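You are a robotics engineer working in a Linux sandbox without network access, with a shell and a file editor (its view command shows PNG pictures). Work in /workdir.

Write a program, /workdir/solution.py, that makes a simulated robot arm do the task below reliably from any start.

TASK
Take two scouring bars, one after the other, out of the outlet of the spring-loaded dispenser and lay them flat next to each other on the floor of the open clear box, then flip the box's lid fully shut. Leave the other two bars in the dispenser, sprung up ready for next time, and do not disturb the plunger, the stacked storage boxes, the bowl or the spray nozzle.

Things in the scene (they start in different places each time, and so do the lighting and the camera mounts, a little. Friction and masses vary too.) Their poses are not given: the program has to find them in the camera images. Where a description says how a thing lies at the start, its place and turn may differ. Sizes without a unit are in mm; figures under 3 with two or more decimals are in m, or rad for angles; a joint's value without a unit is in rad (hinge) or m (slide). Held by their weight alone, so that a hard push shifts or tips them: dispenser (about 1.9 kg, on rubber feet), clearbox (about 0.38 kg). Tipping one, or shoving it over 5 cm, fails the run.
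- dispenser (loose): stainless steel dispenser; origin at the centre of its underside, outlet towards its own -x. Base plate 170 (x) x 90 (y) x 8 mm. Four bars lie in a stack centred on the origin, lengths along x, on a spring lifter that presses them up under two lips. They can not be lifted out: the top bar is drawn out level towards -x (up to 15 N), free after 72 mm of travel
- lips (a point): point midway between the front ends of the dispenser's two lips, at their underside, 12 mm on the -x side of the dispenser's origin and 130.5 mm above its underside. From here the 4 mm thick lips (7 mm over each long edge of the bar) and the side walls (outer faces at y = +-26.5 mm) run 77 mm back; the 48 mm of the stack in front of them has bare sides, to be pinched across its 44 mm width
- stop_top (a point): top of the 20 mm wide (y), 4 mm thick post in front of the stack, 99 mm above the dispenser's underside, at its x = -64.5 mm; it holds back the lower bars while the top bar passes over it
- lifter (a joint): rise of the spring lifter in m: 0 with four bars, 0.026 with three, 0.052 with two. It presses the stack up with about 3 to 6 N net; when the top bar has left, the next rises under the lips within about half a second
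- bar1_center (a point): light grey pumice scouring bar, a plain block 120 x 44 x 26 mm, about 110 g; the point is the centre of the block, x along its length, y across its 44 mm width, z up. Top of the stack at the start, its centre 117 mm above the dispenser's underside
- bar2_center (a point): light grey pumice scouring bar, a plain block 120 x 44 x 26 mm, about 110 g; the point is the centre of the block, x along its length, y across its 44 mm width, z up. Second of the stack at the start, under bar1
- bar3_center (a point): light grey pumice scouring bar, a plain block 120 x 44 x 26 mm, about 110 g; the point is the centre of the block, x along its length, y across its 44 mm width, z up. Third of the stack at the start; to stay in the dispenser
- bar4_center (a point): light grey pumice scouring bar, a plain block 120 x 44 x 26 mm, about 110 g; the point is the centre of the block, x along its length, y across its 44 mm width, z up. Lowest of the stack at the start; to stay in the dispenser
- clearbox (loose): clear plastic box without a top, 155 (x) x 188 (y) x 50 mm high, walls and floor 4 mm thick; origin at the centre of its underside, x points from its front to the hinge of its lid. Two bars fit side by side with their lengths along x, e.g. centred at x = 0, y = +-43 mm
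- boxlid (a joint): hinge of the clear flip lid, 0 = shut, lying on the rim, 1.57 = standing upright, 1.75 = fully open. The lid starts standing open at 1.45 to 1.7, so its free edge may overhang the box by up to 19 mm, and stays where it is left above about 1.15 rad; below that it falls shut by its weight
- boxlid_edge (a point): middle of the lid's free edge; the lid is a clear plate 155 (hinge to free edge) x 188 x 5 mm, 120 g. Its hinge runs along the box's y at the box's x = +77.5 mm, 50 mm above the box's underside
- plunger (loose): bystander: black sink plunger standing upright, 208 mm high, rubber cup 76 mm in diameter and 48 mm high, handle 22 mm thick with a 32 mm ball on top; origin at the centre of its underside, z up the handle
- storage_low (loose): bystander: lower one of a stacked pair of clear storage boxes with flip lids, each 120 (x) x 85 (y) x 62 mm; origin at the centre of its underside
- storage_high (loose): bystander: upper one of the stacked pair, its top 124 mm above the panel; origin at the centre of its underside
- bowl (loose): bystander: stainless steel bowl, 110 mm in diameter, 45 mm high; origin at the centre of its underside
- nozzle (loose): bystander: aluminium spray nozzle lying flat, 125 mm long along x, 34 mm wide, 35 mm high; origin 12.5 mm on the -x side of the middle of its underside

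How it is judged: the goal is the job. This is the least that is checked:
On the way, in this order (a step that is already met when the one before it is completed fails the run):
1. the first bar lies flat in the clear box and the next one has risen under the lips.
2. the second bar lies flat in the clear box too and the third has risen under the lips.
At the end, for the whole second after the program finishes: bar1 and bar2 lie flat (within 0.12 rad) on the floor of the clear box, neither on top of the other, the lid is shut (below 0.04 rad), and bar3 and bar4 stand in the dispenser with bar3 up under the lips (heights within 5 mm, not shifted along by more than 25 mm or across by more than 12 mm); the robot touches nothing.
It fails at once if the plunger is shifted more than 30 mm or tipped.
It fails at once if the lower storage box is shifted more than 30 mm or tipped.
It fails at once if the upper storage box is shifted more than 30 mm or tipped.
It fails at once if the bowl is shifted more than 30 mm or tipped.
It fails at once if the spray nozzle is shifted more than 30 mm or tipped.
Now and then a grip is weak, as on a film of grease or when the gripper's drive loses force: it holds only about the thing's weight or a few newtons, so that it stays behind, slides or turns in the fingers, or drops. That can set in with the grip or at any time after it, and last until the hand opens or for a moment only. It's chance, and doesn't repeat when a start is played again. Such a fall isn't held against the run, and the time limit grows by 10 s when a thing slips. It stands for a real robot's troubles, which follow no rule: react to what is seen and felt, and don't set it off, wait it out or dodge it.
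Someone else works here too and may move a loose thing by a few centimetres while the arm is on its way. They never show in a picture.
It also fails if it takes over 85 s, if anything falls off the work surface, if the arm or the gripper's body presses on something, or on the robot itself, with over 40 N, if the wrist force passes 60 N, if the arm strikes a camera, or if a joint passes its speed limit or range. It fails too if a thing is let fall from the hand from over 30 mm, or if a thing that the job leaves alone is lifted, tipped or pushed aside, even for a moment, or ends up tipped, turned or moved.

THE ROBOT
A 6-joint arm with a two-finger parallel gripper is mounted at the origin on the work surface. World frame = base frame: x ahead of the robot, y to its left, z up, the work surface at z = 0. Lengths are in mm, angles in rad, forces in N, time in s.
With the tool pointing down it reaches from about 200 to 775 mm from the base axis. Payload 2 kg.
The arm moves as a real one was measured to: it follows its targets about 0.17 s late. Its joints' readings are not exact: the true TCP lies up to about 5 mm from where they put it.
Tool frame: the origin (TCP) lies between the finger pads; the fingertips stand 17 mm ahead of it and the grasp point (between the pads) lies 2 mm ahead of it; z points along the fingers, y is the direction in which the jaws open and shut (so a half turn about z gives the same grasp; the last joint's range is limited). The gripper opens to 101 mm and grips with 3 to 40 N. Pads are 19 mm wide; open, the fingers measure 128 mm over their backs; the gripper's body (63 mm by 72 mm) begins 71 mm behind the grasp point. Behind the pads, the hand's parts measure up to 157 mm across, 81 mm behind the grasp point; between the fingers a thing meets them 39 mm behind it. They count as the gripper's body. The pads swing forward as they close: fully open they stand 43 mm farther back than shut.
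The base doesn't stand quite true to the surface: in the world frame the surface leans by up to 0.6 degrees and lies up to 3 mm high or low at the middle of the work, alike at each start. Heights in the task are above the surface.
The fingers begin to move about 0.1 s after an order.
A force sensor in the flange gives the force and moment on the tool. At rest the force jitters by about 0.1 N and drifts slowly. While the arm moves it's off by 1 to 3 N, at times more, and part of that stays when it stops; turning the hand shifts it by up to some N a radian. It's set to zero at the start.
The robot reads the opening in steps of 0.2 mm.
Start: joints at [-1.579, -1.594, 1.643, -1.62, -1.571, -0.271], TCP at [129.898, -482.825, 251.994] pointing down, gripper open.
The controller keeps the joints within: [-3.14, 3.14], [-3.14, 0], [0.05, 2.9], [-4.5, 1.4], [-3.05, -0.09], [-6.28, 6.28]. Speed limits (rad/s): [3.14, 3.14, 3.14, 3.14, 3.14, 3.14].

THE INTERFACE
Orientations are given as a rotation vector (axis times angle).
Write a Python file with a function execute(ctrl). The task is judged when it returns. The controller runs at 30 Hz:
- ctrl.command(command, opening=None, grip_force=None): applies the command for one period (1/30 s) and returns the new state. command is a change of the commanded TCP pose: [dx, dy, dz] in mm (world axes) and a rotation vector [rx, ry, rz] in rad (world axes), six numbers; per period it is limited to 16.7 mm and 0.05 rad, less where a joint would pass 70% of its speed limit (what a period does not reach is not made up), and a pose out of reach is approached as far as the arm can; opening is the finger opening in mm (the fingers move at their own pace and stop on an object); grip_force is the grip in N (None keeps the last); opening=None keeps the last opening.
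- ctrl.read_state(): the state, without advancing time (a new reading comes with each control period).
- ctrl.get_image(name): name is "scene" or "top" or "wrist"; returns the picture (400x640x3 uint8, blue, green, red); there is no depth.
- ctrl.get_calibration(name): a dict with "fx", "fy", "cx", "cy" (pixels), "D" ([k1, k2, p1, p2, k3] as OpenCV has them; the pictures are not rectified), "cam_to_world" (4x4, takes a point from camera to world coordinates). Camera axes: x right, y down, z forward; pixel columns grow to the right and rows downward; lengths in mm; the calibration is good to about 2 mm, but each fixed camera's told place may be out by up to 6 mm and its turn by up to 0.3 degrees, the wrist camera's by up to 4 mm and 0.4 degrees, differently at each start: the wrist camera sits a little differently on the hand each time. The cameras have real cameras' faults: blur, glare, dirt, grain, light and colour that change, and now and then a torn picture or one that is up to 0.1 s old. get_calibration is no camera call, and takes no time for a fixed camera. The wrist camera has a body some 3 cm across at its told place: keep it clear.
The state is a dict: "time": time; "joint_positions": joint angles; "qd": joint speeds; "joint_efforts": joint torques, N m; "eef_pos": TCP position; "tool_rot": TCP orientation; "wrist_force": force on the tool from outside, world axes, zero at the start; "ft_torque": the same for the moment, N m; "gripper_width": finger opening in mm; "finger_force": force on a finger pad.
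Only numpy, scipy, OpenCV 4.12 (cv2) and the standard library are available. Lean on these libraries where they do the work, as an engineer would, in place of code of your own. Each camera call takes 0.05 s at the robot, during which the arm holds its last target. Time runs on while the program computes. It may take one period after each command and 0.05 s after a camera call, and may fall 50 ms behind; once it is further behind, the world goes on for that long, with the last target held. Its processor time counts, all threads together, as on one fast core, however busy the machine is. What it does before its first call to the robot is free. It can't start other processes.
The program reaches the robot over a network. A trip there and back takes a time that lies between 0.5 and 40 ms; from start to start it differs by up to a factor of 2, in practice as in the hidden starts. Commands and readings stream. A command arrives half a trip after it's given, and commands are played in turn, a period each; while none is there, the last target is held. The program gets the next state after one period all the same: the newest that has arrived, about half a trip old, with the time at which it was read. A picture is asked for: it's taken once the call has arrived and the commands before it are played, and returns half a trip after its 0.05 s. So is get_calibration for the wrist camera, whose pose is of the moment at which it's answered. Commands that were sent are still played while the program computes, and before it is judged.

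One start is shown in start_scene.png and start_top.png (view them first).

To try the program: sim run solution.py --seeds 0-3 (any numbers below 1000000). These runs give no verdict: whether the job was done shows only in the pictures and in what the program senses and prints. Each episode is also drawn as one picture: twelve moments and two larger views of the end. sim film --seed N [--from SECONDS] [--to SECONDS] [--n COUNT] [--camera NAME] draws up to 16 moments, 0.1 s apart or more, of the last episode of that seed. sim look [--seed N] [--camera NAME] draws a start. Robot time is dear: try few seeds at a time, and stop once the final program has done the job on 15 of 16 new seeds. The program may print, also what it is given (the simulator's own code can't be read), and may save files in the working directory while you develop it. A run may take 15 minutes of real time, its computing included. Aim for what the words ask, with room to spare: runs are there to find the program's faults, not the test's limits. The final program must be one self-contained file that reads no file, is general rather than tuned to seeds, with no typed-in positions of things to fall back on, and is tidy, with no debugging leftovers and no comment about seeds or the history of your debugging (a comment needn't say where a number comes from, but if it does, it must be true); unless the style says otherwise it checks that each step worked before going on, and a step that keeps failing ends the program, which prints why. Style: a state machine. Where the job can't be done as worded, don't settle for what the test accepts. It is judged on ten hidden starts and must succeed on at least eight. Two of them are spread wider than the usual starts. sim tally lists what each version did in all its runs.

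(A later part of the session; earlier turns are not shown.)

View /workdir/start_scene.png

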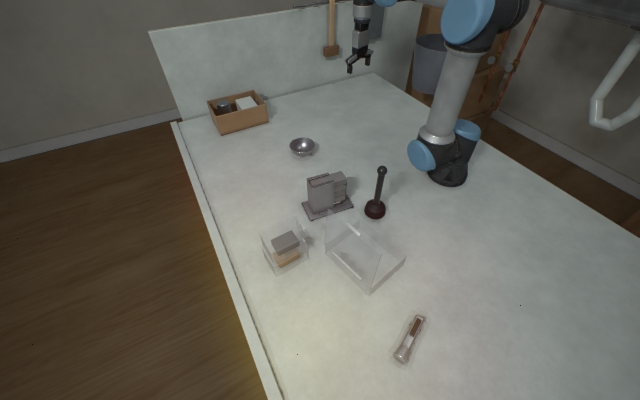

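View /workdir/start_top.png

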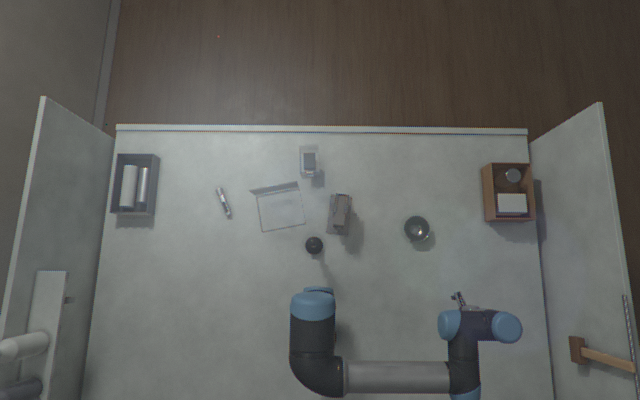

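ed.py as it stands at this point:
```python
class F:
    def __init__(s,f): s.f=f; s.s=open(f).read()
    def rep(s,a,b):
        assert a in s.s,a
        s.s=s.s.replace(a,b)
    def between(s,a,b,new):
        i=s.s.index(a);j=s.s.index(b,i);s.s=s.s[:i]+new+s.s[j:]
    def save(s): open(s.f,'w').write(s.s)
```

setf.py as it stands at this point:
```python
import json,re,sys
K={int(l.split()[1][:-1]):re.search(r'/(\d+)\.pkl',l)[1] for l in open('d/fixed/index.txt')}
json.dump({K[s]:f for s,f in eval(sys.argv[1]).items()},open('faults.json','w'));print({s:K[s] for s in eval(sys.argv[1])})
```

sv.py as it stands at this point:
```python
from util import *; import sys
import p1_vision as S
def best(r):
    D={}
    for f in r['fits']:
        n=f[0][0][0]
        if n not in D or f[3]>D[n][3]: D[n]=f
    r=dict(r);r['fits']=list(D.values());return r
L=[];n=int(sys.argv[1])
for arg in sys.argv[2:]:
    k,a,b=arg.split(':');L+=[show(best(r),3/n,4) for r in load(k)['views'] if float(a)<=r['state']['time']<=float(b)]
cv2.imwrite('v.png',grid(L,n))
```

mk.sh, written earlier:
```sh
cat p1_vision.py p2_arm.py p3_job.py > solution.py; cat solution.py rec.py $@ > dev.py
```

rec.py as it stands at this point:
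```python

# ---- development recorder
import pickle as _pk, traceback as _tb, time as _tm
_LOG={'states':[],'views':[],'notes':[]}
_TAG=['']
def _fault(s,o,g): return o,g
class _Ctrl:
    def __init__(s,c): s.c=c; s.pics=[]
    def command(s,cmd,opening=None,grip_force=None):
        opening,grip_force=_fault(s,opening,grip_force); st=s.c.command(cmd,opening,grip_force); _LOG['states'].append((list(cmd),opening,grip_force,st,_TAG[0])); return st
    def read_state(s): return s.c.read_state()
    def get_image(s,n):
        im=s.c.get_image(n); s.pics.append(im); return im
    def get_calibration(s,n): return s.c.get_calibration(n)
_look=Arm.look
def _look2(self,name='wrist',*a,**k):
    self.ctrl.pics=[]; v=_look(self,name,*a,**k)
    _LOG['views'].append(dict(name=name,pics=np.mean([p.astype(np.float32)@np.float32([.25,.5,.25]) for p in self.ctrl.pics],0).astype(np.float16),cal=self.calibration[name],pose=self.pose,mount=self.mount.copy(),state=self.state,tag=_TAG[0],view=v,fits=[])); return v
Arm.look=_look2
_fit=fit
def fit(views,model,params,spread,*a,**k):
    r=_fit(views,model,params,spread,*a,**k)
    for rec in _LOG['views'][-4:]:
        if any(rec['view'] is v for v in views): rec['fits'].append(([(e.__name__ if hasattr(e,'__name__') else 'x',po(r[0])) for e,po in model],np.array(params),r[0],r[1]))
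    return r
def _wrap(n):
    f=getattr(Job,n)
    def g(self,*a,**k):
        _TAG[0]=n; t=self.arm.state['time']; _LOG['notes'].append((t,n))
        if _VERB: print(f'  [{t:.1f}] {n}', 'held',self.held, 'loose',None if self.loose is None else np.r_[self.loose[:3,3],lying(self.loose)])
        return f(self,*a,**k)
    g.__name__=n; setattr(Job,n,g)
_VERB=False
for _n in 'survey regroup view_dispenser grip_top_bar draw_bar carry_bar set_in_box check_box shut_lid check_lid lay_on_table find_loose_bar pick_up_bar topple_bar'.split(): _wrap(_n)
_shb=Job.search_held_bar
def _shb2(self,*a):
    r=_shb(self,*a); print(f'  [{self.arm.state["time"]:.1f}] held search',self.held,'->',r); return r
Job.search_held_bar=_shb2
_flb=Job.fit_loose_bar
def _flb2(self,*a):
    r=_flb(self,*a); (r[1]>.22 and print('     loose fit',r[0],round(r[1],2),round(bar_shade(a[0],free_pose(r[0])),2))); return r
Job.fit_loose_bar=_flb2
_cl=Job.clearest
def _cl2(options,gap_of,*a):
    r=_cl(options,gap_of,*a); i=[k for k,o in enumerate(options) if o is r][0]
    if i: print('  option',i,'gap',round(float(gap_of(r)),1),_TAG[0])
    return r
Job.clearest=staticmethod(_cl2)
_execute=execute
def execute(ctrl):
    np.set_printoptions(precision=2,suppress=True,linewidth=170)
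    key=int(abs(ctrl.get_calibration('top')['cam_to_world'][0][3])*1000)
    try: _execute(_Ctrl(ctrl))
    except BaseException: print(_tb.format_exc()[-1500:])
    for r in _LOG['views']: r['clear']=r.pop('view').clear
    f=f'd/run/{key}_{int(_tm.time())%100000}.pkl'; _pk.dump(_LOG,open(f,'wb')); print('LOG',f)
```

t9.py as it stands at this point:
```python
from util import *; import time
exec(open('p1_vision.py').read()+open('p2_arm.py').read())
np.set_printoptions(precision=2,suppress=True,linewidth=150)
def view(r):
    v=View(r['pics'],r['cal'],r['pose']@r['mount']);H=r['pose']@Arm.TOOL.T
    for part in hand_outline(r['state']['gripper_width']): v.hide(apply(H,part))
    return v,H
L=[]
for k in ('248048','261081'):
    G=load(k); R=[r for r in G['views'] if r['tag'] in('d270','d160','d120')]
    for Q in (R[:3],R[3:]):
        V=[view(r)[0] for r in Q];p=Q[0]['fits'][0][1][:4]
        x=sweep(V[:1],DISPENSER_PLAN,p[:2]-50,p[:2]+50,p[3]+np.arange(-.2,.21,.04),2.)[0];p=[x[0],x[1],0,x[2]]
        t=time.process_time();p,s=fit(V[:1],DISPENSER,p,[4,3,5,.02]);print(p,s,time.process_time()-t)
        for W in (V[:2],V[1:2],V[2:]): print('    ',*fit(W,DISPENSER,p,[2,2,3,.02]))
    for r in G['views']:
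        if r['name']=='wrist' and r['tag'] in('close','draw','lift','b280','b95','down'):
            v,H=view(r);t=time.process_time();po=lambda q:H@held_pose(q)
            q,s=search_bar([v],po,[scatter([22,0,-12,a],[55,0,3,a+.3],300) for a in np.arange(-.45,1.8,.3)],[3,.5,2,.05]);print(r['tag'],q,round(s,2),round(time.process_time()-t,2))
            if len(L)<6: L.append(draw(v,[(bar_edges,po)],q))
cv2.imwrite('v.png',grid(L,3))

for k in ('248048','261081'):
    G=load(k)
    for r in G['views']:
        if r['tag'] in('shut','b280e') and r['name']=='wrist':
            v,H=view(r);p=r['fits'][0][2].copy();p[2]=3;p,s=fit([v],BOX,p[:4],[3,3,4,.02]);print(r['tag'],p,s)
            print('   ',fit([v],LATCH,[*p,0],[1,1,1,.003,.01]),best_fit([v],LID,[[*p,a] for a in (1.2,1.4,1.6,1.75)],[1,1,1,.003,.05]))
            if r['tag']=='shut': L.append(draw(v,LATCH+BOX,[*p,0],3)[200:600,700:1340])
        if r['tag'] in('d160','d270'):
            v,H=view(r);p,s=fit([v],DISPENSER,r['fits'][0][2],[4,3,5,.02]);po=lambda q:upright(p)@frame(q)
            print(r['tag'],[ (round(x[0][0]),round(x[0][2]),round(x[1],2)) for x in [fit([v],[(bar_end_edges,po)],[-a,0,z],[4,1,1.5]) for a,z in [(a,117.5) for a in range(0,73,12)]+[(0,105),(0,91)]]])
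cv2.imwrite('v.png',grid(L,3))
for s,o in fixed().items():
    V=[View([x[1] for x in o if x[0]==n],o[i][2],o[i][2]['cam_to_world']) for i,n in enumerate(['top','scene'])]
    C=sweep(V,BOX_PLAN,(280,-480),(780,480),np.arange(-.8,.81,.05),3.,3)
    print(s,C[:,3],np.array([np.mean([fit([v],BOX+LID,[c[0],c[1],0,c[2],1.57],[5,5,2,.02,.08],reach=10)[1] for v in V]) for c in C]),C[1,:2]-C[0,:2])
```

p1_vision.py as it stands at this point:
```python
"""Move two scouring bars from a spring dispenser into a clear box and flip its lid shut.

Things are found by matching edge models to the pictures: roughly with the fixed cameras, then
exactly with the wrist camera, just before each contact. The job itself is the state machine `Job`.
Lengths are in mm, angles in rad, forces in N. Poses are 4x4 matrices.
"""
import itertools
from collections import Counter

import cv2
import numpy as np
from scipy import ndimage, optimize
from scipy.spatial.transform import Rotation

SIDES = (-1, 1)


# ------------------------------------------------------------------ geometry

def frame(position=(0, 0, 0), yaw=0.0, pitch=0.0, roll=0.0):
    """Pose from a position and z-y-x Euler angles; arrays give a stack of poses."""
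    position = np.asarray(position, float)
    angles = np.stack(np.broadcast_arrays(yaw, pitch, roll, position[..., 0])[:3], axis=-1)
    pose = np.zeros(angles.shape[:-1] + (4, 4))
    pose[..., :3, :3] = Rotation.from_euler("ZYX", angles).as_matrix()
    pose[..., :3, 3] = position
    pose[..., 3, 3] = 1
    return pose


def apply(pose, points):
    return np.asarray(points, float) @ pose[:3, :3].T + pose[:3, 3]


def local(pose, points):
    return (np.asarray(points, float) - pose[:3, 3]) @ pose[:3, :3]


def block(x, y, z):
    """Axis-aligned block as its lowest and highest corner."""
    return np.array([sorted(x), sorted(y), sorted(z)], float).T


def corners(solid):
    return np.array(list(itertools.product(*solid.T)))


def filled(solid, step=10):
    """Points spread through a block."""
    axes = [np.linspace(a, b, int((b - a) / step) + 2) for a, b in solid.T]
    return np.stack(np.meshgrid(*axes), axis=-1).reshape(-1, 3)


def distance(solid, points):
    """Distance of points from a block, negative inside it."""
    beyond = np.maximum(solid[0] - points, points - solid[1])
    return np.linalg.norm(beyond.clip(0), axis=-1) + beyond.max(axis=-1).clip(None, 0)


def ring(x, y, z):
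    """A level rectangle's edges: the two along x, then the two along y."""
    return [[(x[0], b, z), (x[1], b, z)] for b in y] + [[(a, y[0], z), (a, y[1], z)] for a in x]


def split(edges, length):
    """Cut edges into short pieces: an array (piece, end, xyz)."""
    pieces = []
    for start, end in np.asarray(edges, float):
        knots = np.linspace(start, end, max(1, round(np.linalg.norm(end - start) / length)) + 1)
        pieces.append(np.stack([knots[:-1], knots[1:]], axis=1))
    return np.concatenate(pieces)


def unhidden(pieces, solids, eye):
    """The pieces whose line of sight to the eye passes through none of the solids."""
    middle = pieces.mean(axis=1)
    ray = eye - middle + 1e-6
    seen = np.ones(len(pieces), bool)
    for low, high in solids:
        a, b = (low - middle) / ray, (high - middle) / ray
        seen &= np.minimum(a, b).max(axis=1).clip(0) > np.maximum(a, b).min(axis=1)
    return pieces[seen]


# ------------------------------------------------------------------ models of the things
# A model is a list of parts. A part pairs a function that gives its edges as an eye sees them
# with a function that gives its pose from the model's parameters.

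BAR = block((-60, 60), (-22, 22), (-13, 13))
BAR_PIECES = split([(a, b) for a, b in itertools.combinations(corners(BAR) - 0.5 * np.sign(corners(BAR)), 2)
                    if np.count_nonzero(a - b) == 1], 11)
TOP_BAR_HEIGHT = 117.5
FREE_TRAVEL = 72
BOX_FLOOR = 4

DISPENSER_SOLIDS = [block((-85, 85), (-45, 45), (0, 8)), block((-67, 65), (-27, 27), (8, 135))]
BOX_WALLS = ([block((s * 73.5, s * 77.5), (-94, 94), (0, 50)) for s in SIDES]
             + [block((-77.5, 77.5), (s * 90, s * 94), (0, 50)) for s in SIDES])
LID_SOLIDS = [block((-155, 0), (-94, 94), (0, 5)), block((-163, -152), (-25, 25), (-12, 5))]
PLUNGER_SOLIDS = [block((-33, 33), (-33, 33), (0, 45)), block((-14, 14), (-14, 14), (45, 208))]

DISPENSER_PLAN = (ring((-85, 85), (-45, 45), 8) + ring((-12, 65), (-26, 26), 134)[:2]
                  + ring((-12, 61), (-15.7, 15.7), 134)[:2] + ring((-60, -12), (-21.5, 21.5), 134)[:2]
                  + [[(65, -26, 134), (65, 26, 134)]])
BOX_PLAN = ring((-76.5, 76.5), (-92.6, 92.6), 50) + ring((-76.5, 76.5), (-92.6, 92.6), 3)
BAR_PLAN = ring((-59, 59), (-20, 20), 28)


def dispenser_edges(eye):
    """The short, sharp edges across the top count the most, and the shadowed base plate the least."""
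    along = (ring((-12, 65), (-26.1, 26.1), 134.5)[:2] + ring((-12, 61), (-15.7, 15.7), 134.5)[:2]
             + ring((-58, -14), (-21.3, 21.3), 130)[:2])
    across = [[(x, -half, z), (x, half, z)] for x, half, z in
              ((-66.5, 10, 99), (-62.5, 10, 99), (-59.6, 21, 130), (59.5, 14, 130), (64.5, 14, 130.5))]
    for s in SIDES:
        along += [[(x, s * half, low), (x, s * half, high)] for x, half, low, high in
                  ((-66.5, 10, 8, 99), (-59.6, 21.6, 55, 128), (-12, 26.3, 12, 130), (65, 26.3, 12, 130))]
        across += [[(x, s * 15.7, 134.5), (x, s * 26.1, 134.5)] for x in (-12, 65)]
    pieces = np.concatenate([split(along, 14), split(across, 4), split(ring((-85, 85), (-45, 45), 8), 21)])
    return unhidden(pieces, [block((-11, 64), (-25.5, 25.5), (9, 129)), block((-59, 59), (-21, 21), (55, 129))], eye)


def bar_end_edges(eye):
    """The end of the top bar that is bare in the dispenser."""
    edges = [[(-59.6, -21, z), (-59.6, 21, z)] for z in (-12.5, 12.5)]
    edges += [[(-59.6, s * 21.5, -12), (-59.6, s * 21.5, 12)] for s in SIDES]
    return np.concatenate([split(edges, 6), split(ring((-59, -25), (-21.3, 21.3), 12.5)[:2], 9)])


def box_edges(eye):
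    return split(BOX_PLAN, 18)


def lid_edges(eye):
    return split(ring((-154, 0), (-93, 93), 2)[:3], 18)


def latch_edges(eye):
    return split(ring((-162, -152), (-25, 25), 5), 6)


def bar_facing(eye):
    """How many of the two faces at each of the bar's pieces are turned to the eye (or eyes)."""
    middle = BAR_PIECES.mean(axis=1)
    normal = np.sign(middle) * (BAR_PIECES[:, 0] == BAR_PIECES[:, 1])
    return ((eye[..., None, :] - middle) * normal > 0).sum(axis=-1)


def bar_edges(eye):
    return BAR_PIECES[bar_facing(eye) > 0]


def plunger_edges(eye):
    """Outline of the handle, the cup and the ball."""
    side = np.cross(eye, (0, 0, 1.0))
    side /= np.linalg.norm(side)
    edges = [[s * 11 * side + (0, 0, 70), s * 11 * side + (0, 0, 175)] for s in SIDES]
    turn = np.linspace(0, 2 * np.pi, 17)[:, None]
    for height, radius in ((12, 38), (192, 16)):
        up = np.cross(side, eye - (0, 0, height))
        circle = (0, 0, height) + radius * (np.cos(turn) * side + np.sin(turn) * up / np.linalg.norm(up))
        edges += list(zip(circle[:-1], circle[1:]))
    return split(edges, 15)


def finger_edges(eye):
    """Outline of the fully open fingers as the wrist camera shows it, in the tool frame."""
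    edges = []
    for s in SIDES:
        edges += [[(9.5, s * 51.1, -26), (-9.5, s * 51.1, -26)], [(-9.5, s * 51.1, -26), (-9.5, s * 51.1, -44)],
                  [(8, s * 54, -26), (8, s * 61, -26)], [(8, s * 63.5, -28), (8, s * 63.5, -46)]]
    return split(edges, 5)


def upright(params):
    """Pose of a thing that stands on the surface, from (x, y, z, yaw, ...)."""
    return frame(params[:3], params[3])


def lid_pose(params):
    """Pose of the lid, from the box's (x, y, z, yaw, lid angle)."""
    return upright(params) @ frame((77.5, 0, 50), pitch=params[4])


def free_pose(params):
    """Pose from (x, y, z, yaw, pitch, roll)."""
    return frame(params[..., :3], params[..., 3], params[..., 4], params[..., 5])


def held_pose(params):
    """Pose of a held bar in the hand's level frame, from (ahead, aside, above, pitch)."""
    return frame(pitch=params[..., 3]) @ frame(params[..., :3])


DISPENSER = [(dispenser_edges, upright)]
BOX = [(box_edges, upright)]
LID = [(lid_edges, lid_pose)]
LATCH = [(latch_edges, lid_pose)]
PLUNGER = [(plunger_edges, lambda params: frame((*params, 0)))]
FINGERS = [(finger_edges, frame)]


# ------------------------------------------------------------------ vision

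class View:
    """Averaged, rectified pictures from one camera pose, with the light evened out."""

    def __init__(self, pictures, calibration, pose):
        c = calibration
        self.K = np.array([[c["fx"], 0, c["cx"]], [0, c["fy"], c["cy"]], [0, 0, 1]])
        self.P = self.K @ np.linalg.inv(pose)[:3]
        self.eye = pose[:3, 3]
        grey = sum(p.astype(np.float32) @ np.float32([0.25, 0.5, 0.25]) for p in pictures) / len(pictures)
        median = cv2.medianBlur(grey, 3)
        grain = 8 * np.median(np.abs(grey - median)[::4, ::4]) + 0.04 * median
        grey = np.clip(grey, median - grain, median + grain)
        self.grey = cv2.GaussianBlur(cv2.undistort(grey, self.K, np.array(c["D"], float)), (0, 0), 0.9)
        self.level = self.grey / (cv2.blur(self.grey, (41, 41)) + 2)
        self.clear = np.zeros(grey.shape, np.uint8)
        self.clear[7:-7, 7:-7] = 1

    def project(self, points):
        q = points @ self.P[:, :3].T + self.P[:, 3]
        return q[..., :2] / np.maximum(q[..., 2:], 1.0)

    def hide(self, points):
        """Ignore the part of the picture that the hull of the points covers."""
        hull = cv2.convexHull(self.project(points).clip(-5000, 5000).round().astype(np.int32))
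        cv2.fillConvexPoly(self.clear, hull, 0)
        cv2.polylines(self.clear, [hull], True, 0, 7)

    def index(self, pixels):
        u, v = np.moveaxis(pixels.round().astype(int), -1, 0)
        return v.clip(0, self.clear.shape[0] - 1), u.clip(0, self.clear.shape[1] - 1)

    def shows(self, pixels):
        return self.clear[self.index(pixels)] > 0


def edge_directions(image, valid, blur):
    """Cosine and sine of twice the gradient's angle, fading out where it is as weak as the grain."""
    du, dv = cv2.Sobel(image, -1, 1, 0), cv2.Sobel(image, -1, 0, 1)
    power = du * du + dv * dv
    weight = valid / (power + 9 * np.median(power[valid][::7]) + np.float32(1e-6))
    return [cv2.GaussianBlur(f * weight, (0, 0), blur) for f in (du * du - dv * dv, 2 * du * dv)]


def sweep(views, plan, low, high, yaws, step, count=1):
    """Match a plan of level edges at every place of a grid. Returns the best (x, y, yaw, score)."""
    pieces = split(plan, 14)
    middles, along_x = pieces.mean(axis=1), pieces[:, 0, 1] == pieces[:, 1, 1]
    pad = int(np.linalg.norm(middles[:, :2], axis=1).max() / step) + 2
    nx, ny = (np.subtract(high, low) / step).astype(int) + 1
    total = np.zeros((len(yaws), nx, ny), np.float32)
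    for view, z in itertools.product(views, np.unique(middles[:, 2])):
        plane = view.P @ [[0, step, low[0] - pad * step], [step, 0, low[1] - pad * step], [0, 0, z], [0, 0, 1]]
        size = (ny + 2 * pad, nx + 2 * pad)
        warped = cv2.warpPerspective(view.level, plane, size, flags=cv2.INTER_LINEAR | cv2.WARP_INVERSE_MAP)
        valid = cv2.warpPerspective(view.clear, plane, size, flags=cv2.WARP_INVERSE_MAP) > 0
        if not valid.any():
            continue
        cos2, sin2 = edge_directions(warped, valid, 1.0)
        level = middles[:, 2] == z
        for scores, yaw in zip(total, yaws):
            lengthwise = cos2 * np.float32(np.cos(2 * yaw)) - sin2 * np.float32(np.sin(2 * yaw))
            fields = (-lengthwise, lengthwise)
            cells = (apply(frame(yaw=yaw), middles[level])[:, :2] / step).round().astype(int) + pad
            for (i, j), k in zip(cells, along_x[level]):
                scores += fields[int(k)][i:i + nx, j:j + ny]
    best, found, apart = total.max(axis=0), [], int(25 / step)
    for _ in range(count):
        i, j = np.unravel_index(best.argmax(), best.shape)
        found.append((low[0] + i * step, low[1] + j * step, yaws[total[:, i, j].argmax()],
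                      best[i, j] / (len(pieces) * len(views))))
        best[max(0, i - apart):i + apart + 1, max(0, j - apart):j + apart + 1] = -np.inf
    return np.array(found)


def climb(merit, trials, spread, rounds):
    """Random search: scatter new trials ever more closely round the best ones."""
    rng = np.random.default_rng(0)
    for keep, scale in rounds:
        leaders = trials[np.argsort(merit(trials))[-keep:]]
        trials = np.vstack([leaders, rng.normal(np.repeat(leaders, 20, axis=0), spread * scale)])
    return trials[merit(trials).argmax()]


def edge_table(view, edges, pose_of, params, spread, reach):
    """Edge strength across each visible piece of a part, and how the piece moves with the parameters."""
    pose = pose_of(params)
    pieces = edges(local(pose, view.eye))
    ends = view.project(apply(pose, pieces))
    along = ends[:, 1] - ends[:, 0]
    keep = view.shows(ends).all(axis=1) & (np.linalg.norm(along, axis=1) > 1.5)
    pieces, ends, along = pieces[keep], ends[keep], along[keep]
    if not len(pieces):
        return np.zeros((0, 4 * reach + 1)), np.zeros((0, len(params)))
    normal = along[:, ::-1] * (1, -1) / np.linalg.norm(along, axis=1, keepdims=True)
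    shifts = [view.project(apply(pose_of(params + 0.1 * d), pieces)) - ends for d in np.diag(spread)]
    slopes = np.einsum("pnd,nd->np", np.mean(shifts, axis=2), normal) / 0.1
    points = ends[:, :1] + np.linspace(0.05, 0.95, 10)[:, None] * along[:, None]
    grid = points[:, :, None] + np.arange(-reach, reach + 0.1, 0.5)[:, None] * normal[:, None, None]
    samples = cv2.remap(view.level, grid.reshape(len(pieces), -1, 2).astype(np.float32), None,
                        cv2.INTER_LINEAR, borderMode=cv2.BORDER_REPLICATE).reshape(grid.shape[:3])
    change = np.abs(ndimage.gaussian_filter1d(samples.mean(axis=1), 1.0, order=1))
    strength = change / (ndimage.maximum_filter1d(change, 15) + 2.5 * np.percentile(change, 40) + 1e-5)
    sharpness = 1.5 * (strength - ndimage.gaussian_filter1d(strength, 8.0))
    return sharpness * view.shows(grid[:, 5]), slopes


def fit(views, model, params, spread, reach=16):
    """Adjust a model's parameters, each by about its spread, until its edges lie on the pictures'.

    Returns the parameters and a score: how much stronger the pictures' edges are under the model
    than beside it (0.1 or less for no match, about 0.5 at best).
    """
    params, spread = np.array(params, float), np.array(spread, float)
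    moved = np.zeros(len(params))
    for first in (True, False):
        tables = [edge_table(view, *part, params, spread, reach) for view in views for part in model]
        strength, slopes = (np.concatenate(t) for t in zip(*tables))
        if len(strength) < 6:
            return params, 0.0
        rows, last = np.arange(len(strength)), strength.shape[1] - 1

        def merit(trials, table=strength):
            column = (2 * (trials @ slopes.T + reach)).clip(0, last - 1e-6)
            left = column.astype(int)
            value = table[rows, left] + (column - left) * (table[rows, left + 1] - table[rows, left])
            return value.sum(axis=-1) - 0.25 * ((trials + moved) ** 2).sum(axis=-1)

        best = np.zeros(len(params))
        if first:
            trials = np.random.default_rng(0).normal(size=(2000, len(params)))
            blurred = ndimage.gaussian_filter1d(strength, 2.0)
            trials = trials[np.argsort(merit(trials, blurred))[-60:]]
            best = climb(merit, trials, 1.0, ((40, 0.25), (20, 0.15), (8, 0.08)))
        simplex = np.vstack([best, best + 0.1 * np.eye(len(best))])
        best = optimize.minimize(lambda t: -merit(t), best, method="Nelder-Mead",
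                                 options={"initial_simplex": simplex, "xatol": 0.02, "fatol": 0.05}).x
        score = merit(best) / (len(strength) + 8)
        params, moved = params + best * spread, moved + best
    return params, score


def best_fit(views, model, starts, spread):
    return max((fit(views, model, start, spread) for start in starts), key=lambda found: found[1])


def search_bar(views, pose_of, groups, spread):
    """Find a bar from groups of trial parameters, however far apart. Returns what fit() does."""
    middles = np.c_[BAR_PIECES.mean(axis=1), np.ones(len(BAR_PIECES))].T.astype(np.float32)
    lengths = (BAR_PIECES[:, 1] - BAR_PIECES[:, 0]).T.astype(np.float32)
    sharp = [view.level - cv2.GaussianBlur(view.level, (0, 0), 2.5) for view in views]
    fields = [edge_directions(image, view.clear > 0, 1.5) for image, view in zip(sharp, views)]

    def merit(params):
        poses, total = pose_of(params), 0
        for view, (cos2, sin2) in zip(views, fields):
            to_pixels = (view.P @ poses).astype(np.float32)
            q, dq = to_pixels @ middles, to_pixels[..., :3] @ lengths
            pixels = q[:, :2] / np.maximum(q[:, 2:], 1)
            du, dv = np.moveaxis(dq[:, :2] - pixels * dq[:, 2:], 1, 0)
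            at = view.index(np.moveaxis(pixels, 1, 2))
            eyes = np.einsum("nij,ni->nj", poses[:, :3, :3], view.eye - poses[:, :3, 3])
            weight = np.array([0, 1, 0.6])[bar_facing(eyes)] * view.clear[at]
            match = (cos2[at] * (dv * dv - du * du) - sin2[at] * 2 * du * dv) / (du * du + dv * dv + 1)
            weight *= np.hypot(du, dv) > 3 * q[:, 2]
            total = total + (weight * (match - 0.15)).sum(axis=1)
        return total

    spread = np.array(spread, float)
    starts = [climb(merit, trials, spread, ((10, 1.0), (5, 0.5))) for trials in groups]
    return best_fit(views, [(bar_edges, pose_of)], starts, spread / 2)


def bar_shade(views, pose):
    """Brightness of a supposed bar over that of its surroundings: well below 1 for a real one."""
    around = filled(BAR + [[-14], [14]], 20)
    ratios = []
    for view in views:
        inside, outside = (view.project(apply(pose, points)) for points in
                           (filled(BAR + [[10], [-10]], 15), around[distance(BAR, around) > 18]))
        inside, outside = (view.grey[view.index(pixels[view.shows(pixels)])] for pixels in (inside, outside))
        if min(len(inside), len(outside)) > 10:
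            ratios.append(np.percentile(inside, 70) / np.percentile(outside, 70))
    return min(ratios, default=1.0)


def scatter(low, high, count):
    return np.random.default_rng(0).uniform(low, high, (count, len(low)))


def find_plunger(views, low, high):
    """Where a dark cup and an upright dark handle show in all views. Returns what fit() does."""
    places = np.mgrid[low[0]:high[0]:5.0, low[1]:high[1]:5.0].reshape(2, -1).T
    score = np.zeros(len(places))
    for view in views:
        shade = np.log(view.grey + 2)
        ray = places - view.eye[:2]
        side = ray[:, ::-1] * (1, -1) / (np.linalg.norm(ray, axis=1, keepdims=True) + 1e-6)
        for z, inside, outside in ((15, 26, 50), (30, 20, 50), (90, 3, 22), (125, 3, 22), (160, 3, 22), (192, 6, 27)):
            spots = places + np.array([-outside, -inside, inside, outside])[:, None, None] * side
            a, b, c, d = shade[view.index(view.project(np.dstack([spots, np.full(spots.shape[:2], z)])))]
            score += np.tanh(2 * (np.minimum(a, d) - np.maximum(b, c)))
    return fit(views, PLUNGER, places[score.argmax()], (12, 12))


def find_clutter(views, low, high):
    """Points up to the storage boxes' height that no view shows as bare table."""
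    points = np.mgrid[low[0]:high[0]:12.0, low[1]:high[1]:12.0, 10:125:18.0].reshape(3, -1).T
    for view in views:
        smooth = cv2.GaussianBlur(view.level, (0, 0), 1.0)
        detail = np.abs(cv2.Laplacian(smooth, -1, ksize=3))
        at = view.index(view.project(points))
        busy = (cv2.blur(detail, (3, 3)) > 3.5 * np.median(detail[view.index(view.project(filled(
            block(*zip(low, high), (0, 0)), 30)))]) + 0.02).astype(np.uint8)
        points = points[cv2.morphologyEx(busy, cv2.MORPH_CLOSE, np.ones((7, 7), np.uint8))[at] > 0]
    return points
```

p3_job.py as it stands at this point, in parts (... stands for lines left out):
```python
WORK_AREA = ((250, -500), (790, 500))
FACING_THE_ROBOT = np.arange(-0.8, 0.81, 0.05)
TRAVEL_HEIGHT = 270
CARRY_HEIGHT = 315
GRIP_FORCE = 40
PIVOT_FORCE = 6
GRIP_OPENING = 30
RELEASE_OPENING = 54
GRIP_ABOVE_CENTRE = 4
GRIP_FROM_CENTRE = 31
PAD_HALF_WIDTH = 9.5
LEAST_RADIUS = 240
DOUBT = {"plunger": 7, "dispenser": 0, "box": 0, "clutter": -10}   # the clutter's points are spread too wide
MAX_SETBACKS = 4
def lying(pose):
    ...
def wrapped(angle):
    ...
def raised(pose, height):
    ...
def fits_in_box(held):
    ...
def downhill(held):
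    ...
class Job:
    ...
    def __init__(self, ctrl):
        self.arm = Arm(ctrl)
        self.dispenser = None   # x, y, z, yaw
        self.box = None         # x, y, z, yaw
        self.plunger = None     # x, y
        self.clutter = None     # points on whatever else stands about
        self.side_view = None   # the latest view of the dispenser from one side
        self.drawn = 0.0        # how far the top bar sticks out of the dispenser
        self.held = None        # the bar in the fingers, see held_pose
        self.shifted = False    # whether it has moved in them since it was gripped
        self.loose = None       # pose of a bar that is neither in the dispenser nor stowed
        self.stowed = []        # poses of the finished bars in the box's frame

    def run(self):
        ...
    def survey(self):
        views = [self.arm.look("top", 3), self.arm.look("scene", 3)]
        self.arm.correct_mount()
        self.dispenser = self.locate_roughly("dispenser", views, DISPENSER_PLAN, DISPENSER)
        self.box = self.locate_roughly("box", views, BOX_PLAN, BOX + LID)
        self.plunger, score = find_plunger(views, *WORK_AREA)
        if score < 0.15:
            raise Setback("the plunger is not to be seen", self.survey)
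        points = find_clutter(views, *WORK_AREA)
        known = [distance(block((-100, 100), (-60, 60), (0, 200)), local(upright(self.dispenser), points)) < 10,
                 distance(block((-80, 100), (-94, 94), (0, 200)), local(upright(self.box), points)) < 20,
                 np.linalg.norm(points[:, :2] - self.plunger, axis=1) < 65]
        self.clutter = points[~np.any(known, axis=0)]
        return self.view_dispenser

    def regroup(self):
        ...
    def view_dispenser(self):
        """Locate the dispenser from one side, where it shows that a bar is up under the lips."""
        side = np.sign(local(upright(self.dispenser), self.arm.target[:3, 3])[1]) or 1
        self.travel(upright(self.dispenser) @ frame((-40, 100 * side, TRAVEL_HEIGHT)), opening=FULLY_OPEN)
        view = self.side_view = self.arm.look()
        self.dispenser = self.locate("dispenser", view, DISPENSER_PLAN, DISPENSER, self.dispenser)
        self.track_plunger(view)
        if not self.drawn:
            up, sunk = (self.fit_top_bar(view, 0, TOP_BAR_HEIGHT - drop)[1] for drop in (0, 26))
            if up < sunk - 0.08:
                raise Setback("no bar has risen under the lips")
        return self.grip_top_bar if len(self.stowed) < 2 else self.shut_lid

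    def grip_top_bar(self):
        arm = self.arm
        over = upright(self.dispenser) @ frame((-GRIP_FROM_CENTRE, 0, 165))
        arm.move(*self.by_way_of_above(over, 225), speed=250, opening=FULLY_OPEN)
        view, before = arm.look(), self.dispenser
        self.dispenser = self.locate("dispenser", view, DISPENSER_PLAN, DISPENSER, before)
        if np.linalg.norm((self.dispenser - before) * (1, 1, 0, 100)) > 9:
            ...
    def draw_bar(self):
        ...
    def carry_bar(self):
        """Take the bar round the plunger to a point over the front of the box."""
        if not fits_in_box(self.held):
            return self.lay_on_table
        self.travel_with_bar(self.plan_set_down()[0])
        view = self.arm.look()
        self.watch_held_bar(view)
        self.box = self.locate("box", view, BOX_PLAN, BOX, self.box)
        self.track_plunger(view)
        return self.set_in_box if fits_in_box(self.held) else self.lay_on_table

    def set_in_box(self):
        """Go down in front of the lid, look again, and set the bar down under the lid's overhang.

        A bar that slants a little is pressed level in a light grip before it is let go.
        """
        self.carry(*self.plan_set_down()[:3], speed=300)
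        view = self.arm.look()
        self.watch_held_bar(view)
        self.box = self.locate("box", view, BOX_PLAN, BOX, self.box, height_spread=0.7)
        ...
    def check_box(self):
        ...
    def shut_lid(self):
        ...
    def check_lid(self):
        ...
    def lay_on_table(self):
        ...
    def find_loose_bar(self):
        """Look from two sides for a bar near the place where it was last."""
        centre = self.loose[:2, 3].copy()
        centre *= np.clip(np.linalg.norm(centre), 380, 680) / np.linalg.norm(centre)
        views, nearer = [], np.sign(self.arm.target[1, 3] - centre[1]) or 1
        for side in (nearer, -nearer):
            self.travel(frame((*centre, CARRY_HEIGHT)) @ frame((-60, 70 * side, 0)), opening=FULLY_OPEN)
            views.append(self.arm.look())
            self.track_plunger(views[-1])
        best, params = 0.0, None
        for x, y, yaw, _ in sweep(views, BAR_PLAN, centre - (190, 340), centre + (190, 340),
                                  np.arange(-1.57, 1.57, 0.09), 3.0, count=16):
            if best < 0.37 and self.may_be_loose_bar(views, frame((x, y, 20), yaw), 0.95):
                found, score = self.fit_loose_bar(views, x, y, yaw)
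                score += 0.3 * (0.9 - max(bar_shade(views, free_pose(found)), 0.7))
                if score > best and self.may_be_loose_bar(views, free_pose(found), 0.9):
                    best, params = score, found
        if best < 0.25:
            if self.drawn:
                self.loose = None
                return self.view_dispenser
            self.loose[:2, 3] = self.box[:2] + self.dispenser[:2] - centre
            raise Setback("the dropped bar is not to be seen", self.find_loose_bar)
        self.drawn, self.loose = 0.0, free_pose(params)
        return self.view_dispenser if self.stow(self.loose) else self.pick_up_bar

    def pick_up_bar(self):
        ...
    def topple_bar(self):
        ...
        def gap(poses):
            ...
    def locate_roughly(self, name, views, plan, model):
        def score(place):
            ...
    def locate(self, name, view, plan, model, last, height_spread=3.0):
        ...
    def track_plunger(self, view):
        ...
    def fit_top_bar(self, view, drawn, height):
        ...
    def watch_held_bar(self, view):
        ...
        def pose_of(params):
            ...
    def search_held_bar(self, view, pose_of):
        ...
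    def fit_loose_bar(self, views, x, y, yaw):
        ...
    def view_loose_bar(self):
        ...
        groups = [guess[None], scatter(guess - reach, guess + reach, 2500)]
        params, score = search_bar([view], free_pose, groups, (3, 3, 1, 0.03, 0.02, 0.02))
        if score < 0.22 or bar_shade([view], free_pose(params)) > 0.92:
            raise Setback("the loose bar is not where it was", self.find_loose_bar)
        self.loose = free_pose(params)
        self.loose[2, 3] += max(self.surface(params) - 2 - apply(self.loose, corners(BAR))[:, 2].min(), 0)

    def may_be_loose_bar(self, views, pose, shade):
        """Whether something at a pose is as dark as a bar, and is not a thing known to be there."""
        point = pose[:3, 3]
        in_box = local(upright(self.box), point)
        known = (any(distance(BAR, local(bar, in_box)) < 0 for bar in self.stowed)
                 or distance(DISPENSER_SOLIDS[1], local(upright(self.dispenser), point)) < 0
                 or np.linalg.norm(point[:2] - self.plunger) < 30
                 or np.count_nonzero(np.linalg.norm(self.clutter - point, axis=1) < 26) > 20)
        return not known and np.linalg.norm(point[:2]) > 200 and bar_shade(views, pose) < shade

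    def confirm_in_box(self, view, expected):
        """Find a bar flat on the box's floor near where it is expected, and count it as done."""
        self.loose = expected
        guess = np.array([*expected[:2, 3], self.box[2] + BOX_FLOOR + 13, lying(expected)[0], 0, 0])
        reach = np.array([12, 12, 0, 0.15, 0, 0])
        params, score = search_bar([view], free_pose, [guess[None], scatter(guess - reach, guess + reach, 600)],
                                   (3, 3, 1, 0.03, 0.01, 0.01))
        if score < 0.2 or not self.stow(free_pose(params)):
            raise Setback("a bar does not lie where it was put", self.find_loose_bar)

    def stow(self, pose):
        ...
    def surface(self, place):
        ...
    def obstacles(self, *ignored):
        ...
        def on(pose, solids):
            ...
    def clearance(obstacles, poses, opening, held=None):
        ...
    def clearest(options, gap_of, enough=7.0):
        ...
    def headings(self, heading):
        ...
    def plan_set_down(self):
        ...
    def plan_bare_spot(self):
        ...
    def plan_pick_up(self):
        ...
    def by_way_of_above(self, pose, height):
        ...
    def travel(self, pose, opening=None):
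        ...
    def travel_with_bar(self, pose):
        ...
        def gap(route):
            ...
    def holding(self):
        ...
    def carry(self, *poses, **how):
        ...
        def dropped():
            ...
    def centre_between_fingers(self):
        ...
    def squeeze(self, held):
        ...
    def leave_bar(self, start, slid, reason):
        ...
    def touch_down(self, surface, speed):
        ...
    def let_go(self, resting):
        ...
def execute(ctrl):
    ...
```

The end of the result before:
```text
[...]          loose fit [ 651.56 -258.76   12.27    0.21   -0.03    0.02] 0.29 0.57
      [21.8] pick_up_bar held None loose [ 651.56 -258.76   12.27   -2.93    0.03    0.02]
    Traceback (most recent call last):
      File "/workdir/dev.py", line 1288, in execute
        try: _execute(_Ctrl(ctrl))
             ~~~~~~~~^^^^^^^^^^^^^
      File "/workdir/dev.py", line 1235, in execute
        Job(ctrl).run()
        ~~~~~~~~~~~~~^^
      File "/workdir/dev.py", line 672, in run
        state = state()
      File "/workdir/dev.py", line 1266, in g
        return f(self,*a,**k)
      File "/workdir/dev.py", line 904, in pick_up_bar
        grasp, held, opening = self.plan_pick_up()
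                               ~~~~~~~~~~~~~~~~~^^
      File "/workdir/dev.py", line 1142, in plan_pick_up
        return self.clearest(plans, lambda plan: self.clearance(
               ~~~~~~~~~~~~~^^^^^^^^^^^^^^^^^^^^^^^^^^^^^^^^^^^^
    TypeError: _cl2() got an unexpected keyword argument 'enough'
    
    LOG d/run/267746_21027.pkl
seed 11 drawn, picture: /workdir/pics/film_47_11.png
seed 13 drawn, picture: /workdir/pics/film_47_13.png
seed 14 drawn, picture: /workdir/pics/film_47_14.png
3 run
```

```bash
cd /workdir; python3 - <<'E'
from ed import F
f=F('rec.py')
f.rep("def _cl2(options,gap_of,*a):","def _cl2(options,gap_of,*a,**k):");f.rep("_cl(options,gap_of,*a)","_cl(options,gap_of,*a,**k)");f.rep("[k for k,o in enumerate(options) if o is r]","[j for j,o in enumerate(options) if o is r]")
f.save()
f=F('p1_vision.py')
f.rep('''def scatter(low''','''def change_at(before, after, pose):
    """By what share the brightness differs between two views of a fixed camera where a bar would be."""
    at = before.index(before.project(apply(pose, filled(BAR + [[8], [-8]], 12))))
    ratio = (after.grey + 2) / (before.grey + 2)
    return np.abs(ratio[at] / np.median(ratio[at[0].min():at[0].max() + 1]) - 1).mean()


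def scatter(low''')
f.save()
f=F('p3_job.py')
f.rep('''        self.side_view = None ''','''        self.overview = None    # the top camera's view at the start
        self.side_view = None ''')
f.rep('''        self.arm.correct_mount()
''','''        self.overview = views[0]
        self.arm.correct_mount()
''')
f.between("            views.append(self.arm.look())","        if best < 0.25",'''            view = self.arm.look()
            self.track_plunger(view)
            view.hide(apply(upright(self.dispenser), corners(DISPENSER_SOLIDS[1])))
            views.append(view)
        overview = self.arm.look("top")
        best, params = 0.0, None
        for x, y, yaw, _ in sweep(views, BAR_PLAN, centre - (190, 340), centre + (190, 340),
                                  np.arange(-1.57, 1.57, 0.09), 3.0, count=16):
            place = frame((x, y, 20), yaw)
            if best < 0.37 and bar_shade(views, place) < 0.95 and self.is_new(overview, place):
                found, score = self.fit_loose_bar(views, x, y, yaw)
                shade = bar_shade(views, free_pose(found))
                score += 0.3 * (0.9 - max(shade, 0.7))
                if score > best and shade < 0.9 and self.is_new(overview, free_pose(found)):
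                    best, params = score, found
''')
f.between("    def may_be_loose_bar","    def confirm_in_box",'''    def is_new(self, overview, pose):
        """Whether something has turned up at a pose since the start, other than a finished bar."""
        point = pose[:3, 3]
        in_box = local(upright(self.box), point)
        known = (any(distance(BAR, local(bar, in_box)) < 0 for bar in self.stowed)
                 or distance(DISPENSER_SOLIDS[1], local(upright(self.dispenser), point)) < 0
                 or np.linalg.norm(point[:2] - self.plunger) < 30 or np.linalg.norm(point[:2]) < 200)
        return not known and change_at(self.overview, overview, pose) > 0.07

''')
f.save()
f=F('rec.py')
f.rep("_flb=Job","""_ca=change_at
def change_at(*a):
    r=_ca(*a)
    if _VERB: print('        change',a[2][:3,3].round(),round(r,2))
    return r
_flb=Job""")
f.save()
E
python3 setf.py "{11:[['carry_bar',0.3,'turn',.2]],14:[['draw_bar',0.95,50,.5]]}"; sh mk.sh fault.py; sim run dev.py --seeds 11,14 | tee out.txt; python3 sv.py 3 270910:18:25
```

View /workdir/pics/film_47_13.png

```text
{11: '243598', 14: '267746'}
seed 11: stopped at 85.00 s: out of time (85.0 s, 1.54 s of it while the program computed)
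  peaks (forces smoothed over 0.04 s; joint_speed as a share of its limit): {'wrist_N': 4.94, 'joint_speed': 0.53}
  printed:
      [0.0] survey held None loose None
      [0.0] view_dispenser held None loose None
      [4.1] grip_top_bar held None loose None
      [8.2] draw_bar held [31.  0. -4.  0.] loose None
      [11.5] carry_bar held [31.  0. -4.  0.] loose None
      INJECT ['carry_bar', 0.3, 'turn', 0.2] at 11.8
    12.8 s, carry_bar: the bar dropped
      [12.8] regroup held None loose [339.44  97.83 311.78   2.99   0.     0.  ]
      [13.2] find_loose_bar held None loose [339.44  97.83 311.78   2.99   0.     0.  ]
            change [250. 221.  20.] 0.39
         loose fit [233.31 214.55  26.22   0.02   0.01   1.63] 0.45 0.6
            change [233. 215.  26.] 0.42
      [15.5] pick_up_bar held None loose [233.31 214.55  26.22   0.02   0.01   1.51]
      [15.5] topple_bar held None loose [233.31 214.55  26.22   0.02   0.01   1.51]
      [21.3] find_loose_bar held None loose [232.   215.03  26.9    0.02   0.03   1.5 ]
            change [230. 203.  20.] 0.23
         loose fit [230.97 195.11  19.54   0.01   0.03   1.59] 0.39 0.58
            change [231. 195.  20.] 0.28
      [24.3] pick_up_bar held None loose [230.97 195.11  19.54   0.01   0.03   1.54]
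      [24.3] topple_bar held None loose [230.97 195.11  19.54   0.01   0.03   1.54]
      [30.3] find_loose_bar held None loose [233.45 195.15  25.04   0.01   0.04   1.5 ]
            change [231. 180.  20.] 0.17
         loose fit [230.3  173.77  19.78   0.01  -0.     1.61] 0.43 0.62
            change [230. 174.  20.] 0.19
      [33.2] pick_up_bar held None loose [230.3  173.77  19.78  -3.13   0.     1.53]
      [33.2] topple_bar held None loose [230.3  173.77  19.78  -3.13   0.     1.53]
      [39.2] find_loose_bar held None loose [233.31 173.24  23.55  -3.14   0.01   1.51]
            change [229. 157.  20.] 0.14
         loose fit [230.63 150.17  18.06   0.     0.01   1.61] 0.5 0.65
            change [231. 150.  18.] 0.15
      [42.1] pick_up_bar held None loose [230.63 150.17  18.06   0.     0.01   1.53]
      [42.1] topple_bar held None loose [230.63 150.17  18.06   0.     0.01   1.53]
      [48.3] find_loose_bar held None loose [234.42 150.19  24.35   0.     0.03   1.5 ]
            change [232. 135.  20.] 0.08
         loose fit [231.17 126.47  19.08   0.     0.01   1.52] 0.41 0.63
            change [231. 126.  19.] 0.07
      [51.2] pick_up_bar held None loose [231.17 126.47  19.08   0.     0.01   1.52]
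      [51.2] topple_bar held None loose [231.17 126.47  19.08   0.     0.01   1.52]
      [57.4] find_loose_bar held None loose [233.47 127.05  22.28  -0.     0.     1.56]
            change [231. 112.  20.] 0.18
         loose fit [230.89 105.19  15.97  -0.01   0.01   1.61] 0.47 0.62
            change [231. 105.  16.] 0.19
      [60.3] pick_up_bar held None loose [230.89 105.19  15.97  -0.01   0.01   1.53]
      [60.3] topple_bar held None loose [230.89 105.19  15.97  -0.01   0.01   1.53]
      [66.5] find_loose_bar held None loose [234.   104.89  24.47  -0.01   0.03   1.51]
            change [235.  91.  20.] 0.18
         loose fit [231.9   82.41  17.14  -0.01  -0.03   1.55] 0.43 0.63
            change [232.  82.  17.] 0.2
      [69.4] pick_up_bar held None loose [231.9   82.41  17.14   3.13   0.03   1.53]
      [69.4] topple_bar held None loose [231.9   82.41  17.14   3.13   0.03   1.53]
      option 2 gap 19.1 topple_bar
      [75.6] find_loose_bar held None loose [233.67  82.01  22.98   3.13   0.02   1.55]
            change [247.  77.  20.] 0.17
         loose fit [236.76  76.41  21.8   -0.4   -0.02   1.63] 0.32 0.49
            change [237.  76.  22.] 0.15
      [78.6] pick_up_bar held None loose [236.76  76.41  21.8    2.74   0.02   1.51]
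      [78.6] topple_bar held None loose [236.76  76.41  21.8    2.74   0.02   1.51]
      option 2 gap 10.2 topple_bar
      [84.6] find_loose_bar held None loose [229.03  50.42  22.22  -0.41   0.     1.56]
       try: _execute(_Ctrl(ctrl))
             ~~~~~~~~^^^^^^^^^^^^^
      File "/workdir/dev.py", line 1248, in execute
        Job(ctrl).run()
        ~~~~~~~~~~~~~^^
      File "/workdir/dev.py", line 680, in run
        state = state()
      File "/workdir/dev.py", line 1279, in g
        return f(self,*a,**k)
      File "/workdir/dev.py", line 886, in find_loose_bar
        self.travel(frame((*centre, CARRY_HEIGHT)) @ frame((-60, 70 * side, 0)), opening=FULLY_OPEN)
        ~~~~~~~~~~~^^^^^^^^^^^^^^^^^^^^^^^^^^^^^^^^^^^^^^^^^^^^^^^^^^^^^^^^^^^^^^^^^^^^^^^^^^^^^^^^^
      File "/workdir/dev.py", line 1166, in travel
        self.arm.move(raised(self.arm.target, TRAVEL_HEIGHT), pose, opening=opening, speed=450)
        ~~~~~~~~~~~~~^^^^^^^^^^^^^^^^^^^^^^^^^^^^^^^^^^^^^^^^^^^^^^^^^^^^^^^^^^^^^^^^^^^^^^^^^^
      File "/workdir/dev.py", line 566, in move
        self.step(command[:3], command[3:], opening)
        ~~~~~~~~~^^^^^^^^^^^^^^^^^^^^^^^^^^^^^^^^^^^
      File "/workdir/dev.py", line 499, in step
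        self.state = self.ctrl.command([*shift, *turn], opening, grip)
                     ~~~~~~~~~~~~~~~~~^^^^^^^^^^^^^^^^^^^^^^^^^^^^^^^^
      File "/workdir/dev.py", line 1258, in command
        opening,grip_force=_fault(s,opening,grip_force); st=s.c.command(cmd,opening,grip_force); _LOG['states'].append((list(cmd),opening,grip_force,st,_TAG[0])); return st
                                                            ~~~~~~~~~~~^^^^^^^^^^^^^^^^^^^^^^^^
    Over: ended
    
    LOG d/run/243598_21407.pkl
seed 14: ran (42.93 s, 4.09 s of it while the program computed)
  peaks (forces smoothed over 0.04 s; joint_speed as a share of its limit): {'wrist_N': 4.22, 'joint_speed': 0.51}
  printed:
      [0.0] survey held None loose None
      [0.0] view_dispenser held None loose None
      [3.3] grip_top_bar held None loose None
      [7.2] draw_bar held [31.  0. -4.  0.] loose None
      INJECT ['draw_bar', 0.95, 50, 0.5] at 8.1
    10.5 s, draw_bar: the bar slid out of the fingers
      [10.5] find_loose_bar held None loose [ 468.06 -308.73  160.91   -2.93    0.      0.  ]
            change [ 509. -415.   20.] 0.13
            change [ 504. -427.   15.] 0.16
            change [ 476. -403.   20.] 0.19
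            change [ 500. -292.   20.] 0.22
         loose fit [ 505.33 -324.34   62.51    0.18    1.52   -0.02] 0.37 0.7
            change [ 505. -324.   63.] 0.29
      [13.2] pick_up_bar held None loose [ 505.33 -324.34   62.51    0.2     1.52    0.  ]
    14.8 s, pick_up_bar: the loose bar is not where it was
      [14.8] find_loose_bar held None loose [ 505.33 -324.34   62.51    0.2     1.52    0.  ]
            change [ 507. -412.   20.] 0.11
            change [ 495. -425.   19.] 0.17
            change [ 477. -403.   20.] 0.14
            change [ 501. -289.   20.] 0.11
         loose fit [ 537.44 -329.     56.83   -1.36    1.62   -0.  ] 0.4 0.93
            change [ 516. -385.   20.] 0.02
            change [ 417. -280.   20.] 0.15
            change [ 504. -316.   20.] 0.09
            change [ 502. -311.   41.] 0.1
            change [ 447. -280.   20.] 0.1
    17.4 s, find_loose_bar: the dropped bar is not to be seen
      [17.4] find_loose_bar held None loose [541.33 250.72  62.51   0.2    1.52   0.  ]
            change [498. 427.  20.] 0.44
            change [576. 247.  20.] 0.15
            change [548. 294.  59.] 0.52
            change [585. 178.  20.] 0.02
            change [558. 400.  20.] 0.19
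            change [510. 466.  20.] 0.44
            change [600. 406.  20.] 0.1
            change [579. 217.  20.] 0.07
            change [702. -29.  20.] 0.0
            change [714. -71.  20.] 0.0
    21.5 s, find_loose_bar: the dropped bar is not to be seen
      [21.5] find_loose_bar held None loose [ 505.33 -324.34   62.51    0.2     1.52    0.  ]
            change [ 507. -412.   20.] 0.1
            change [ 511. -411.    8.] 0.09
            change [ 477. -403.   20.] 0.14
            change [ 501. -289.   20.] 0.11
            change [ 509. -289.   13.] 0.13
            change [ 516. -385.   20.] 0.01
            change [ 417. -280.   20.] 0.14
            change [ 507. -316.   20.] 0.11
      [25.7] pick_up_bar held None loose [ 509.4  -288.95   12.82   -1.36    0.02    0.  ]
    28.2 s, pick_up_bar: the loose bar is not where it was
      [28.2] find_loose_bar held None loose [ 509.4  -288.95   12.82   -1.36    0.02    0.  ]
            change [ 508. -413.   20.] 0.02
            change [ 478. -401.   20.] 0.02
            change [ 514. -386.   20.] 0.17
            change [ 502. -290.   20.] 0.31
         loose fit [ 555.39 -320.77   66.05   -1.49    1.55   -0.13] 0.58 1.0
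            change [ 418. -272.   20.] 0.51
            change [ 421. -287.   60.] 0.45
            change [ 505. -317.   20.] 0.4
         loose fit [ 559.46 -319.74   69.67   -1.38    1.55   -0.02] 0.56 1.0
            change [394.  46.  20.] 0.01
    31.4 s, find_loose_bar: the dropped bar is not to be seen
      [31.4] find_loose_bar held None loose [537.27 215.33  12.82  -1.36   0.02   0.  ]
            change [395. -38.  20.] 0.01
            change [395. -65.  20.] 0.01
            change [560. 400.  20.] 0.33
            change [587. 347.  62.] 0.02
            change [500. 430.  20.] 0.38
            change [542. 456.  56.] 0.32
            change [575. 256.  20.] 0.2
            change [566. 295.  66.] 0.09
            change [725.   7.  20.] 0.01
            change [578. 229.  20.] 0.19
            change [584. 181.  20.] 0.07
            change [599. 406.  20.] 0.32
            change [695.  49.  20.] 0.01
            change [506. 457.  20.] 0.4
      [35.0] pick_up_bar held None loose [566.19 294.57  66.27   0.22   1.53   0.  ]
    37.2 s, pick_up_bar: the loose bar is not where it was
      [37.2] find_loose_bar held None loose [566.19 294.57  66.27   0.22   1.53   0.  ]
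            change [577. 219.  20.] 0.03
            change [583. 177.  20.] 0.01
            change [574. 246.  20.] 0.14
            change [566. 231.  27.] 0.07
            change [589. 147.  20.] 0.01
            change [595. 120.  20.] 0.01
            change [613.  57.  20.] 0.01
            change [571. 276.  20.] 0.29
            change [559. 318.  58.] 0.61
            change [499. 450.  20.] 0.37
            change [601.  93.  20.] 0.01
      [39.6] pick_up_bar held None loose [559.34 317.56  58.03  -0.77   1.51   0.  ]
    41.5 s, pick_up_bar: the loose bar is not where it was
    Stopped: pick_up_bar keeps failing.
    LOG d/run/267746_21280.pkl
seed 11 drawn, picture: /workdir/pics/film_49_11.png
seed 14 drawn, picture: /workdir/pics/film_49_14.png
2 run
```

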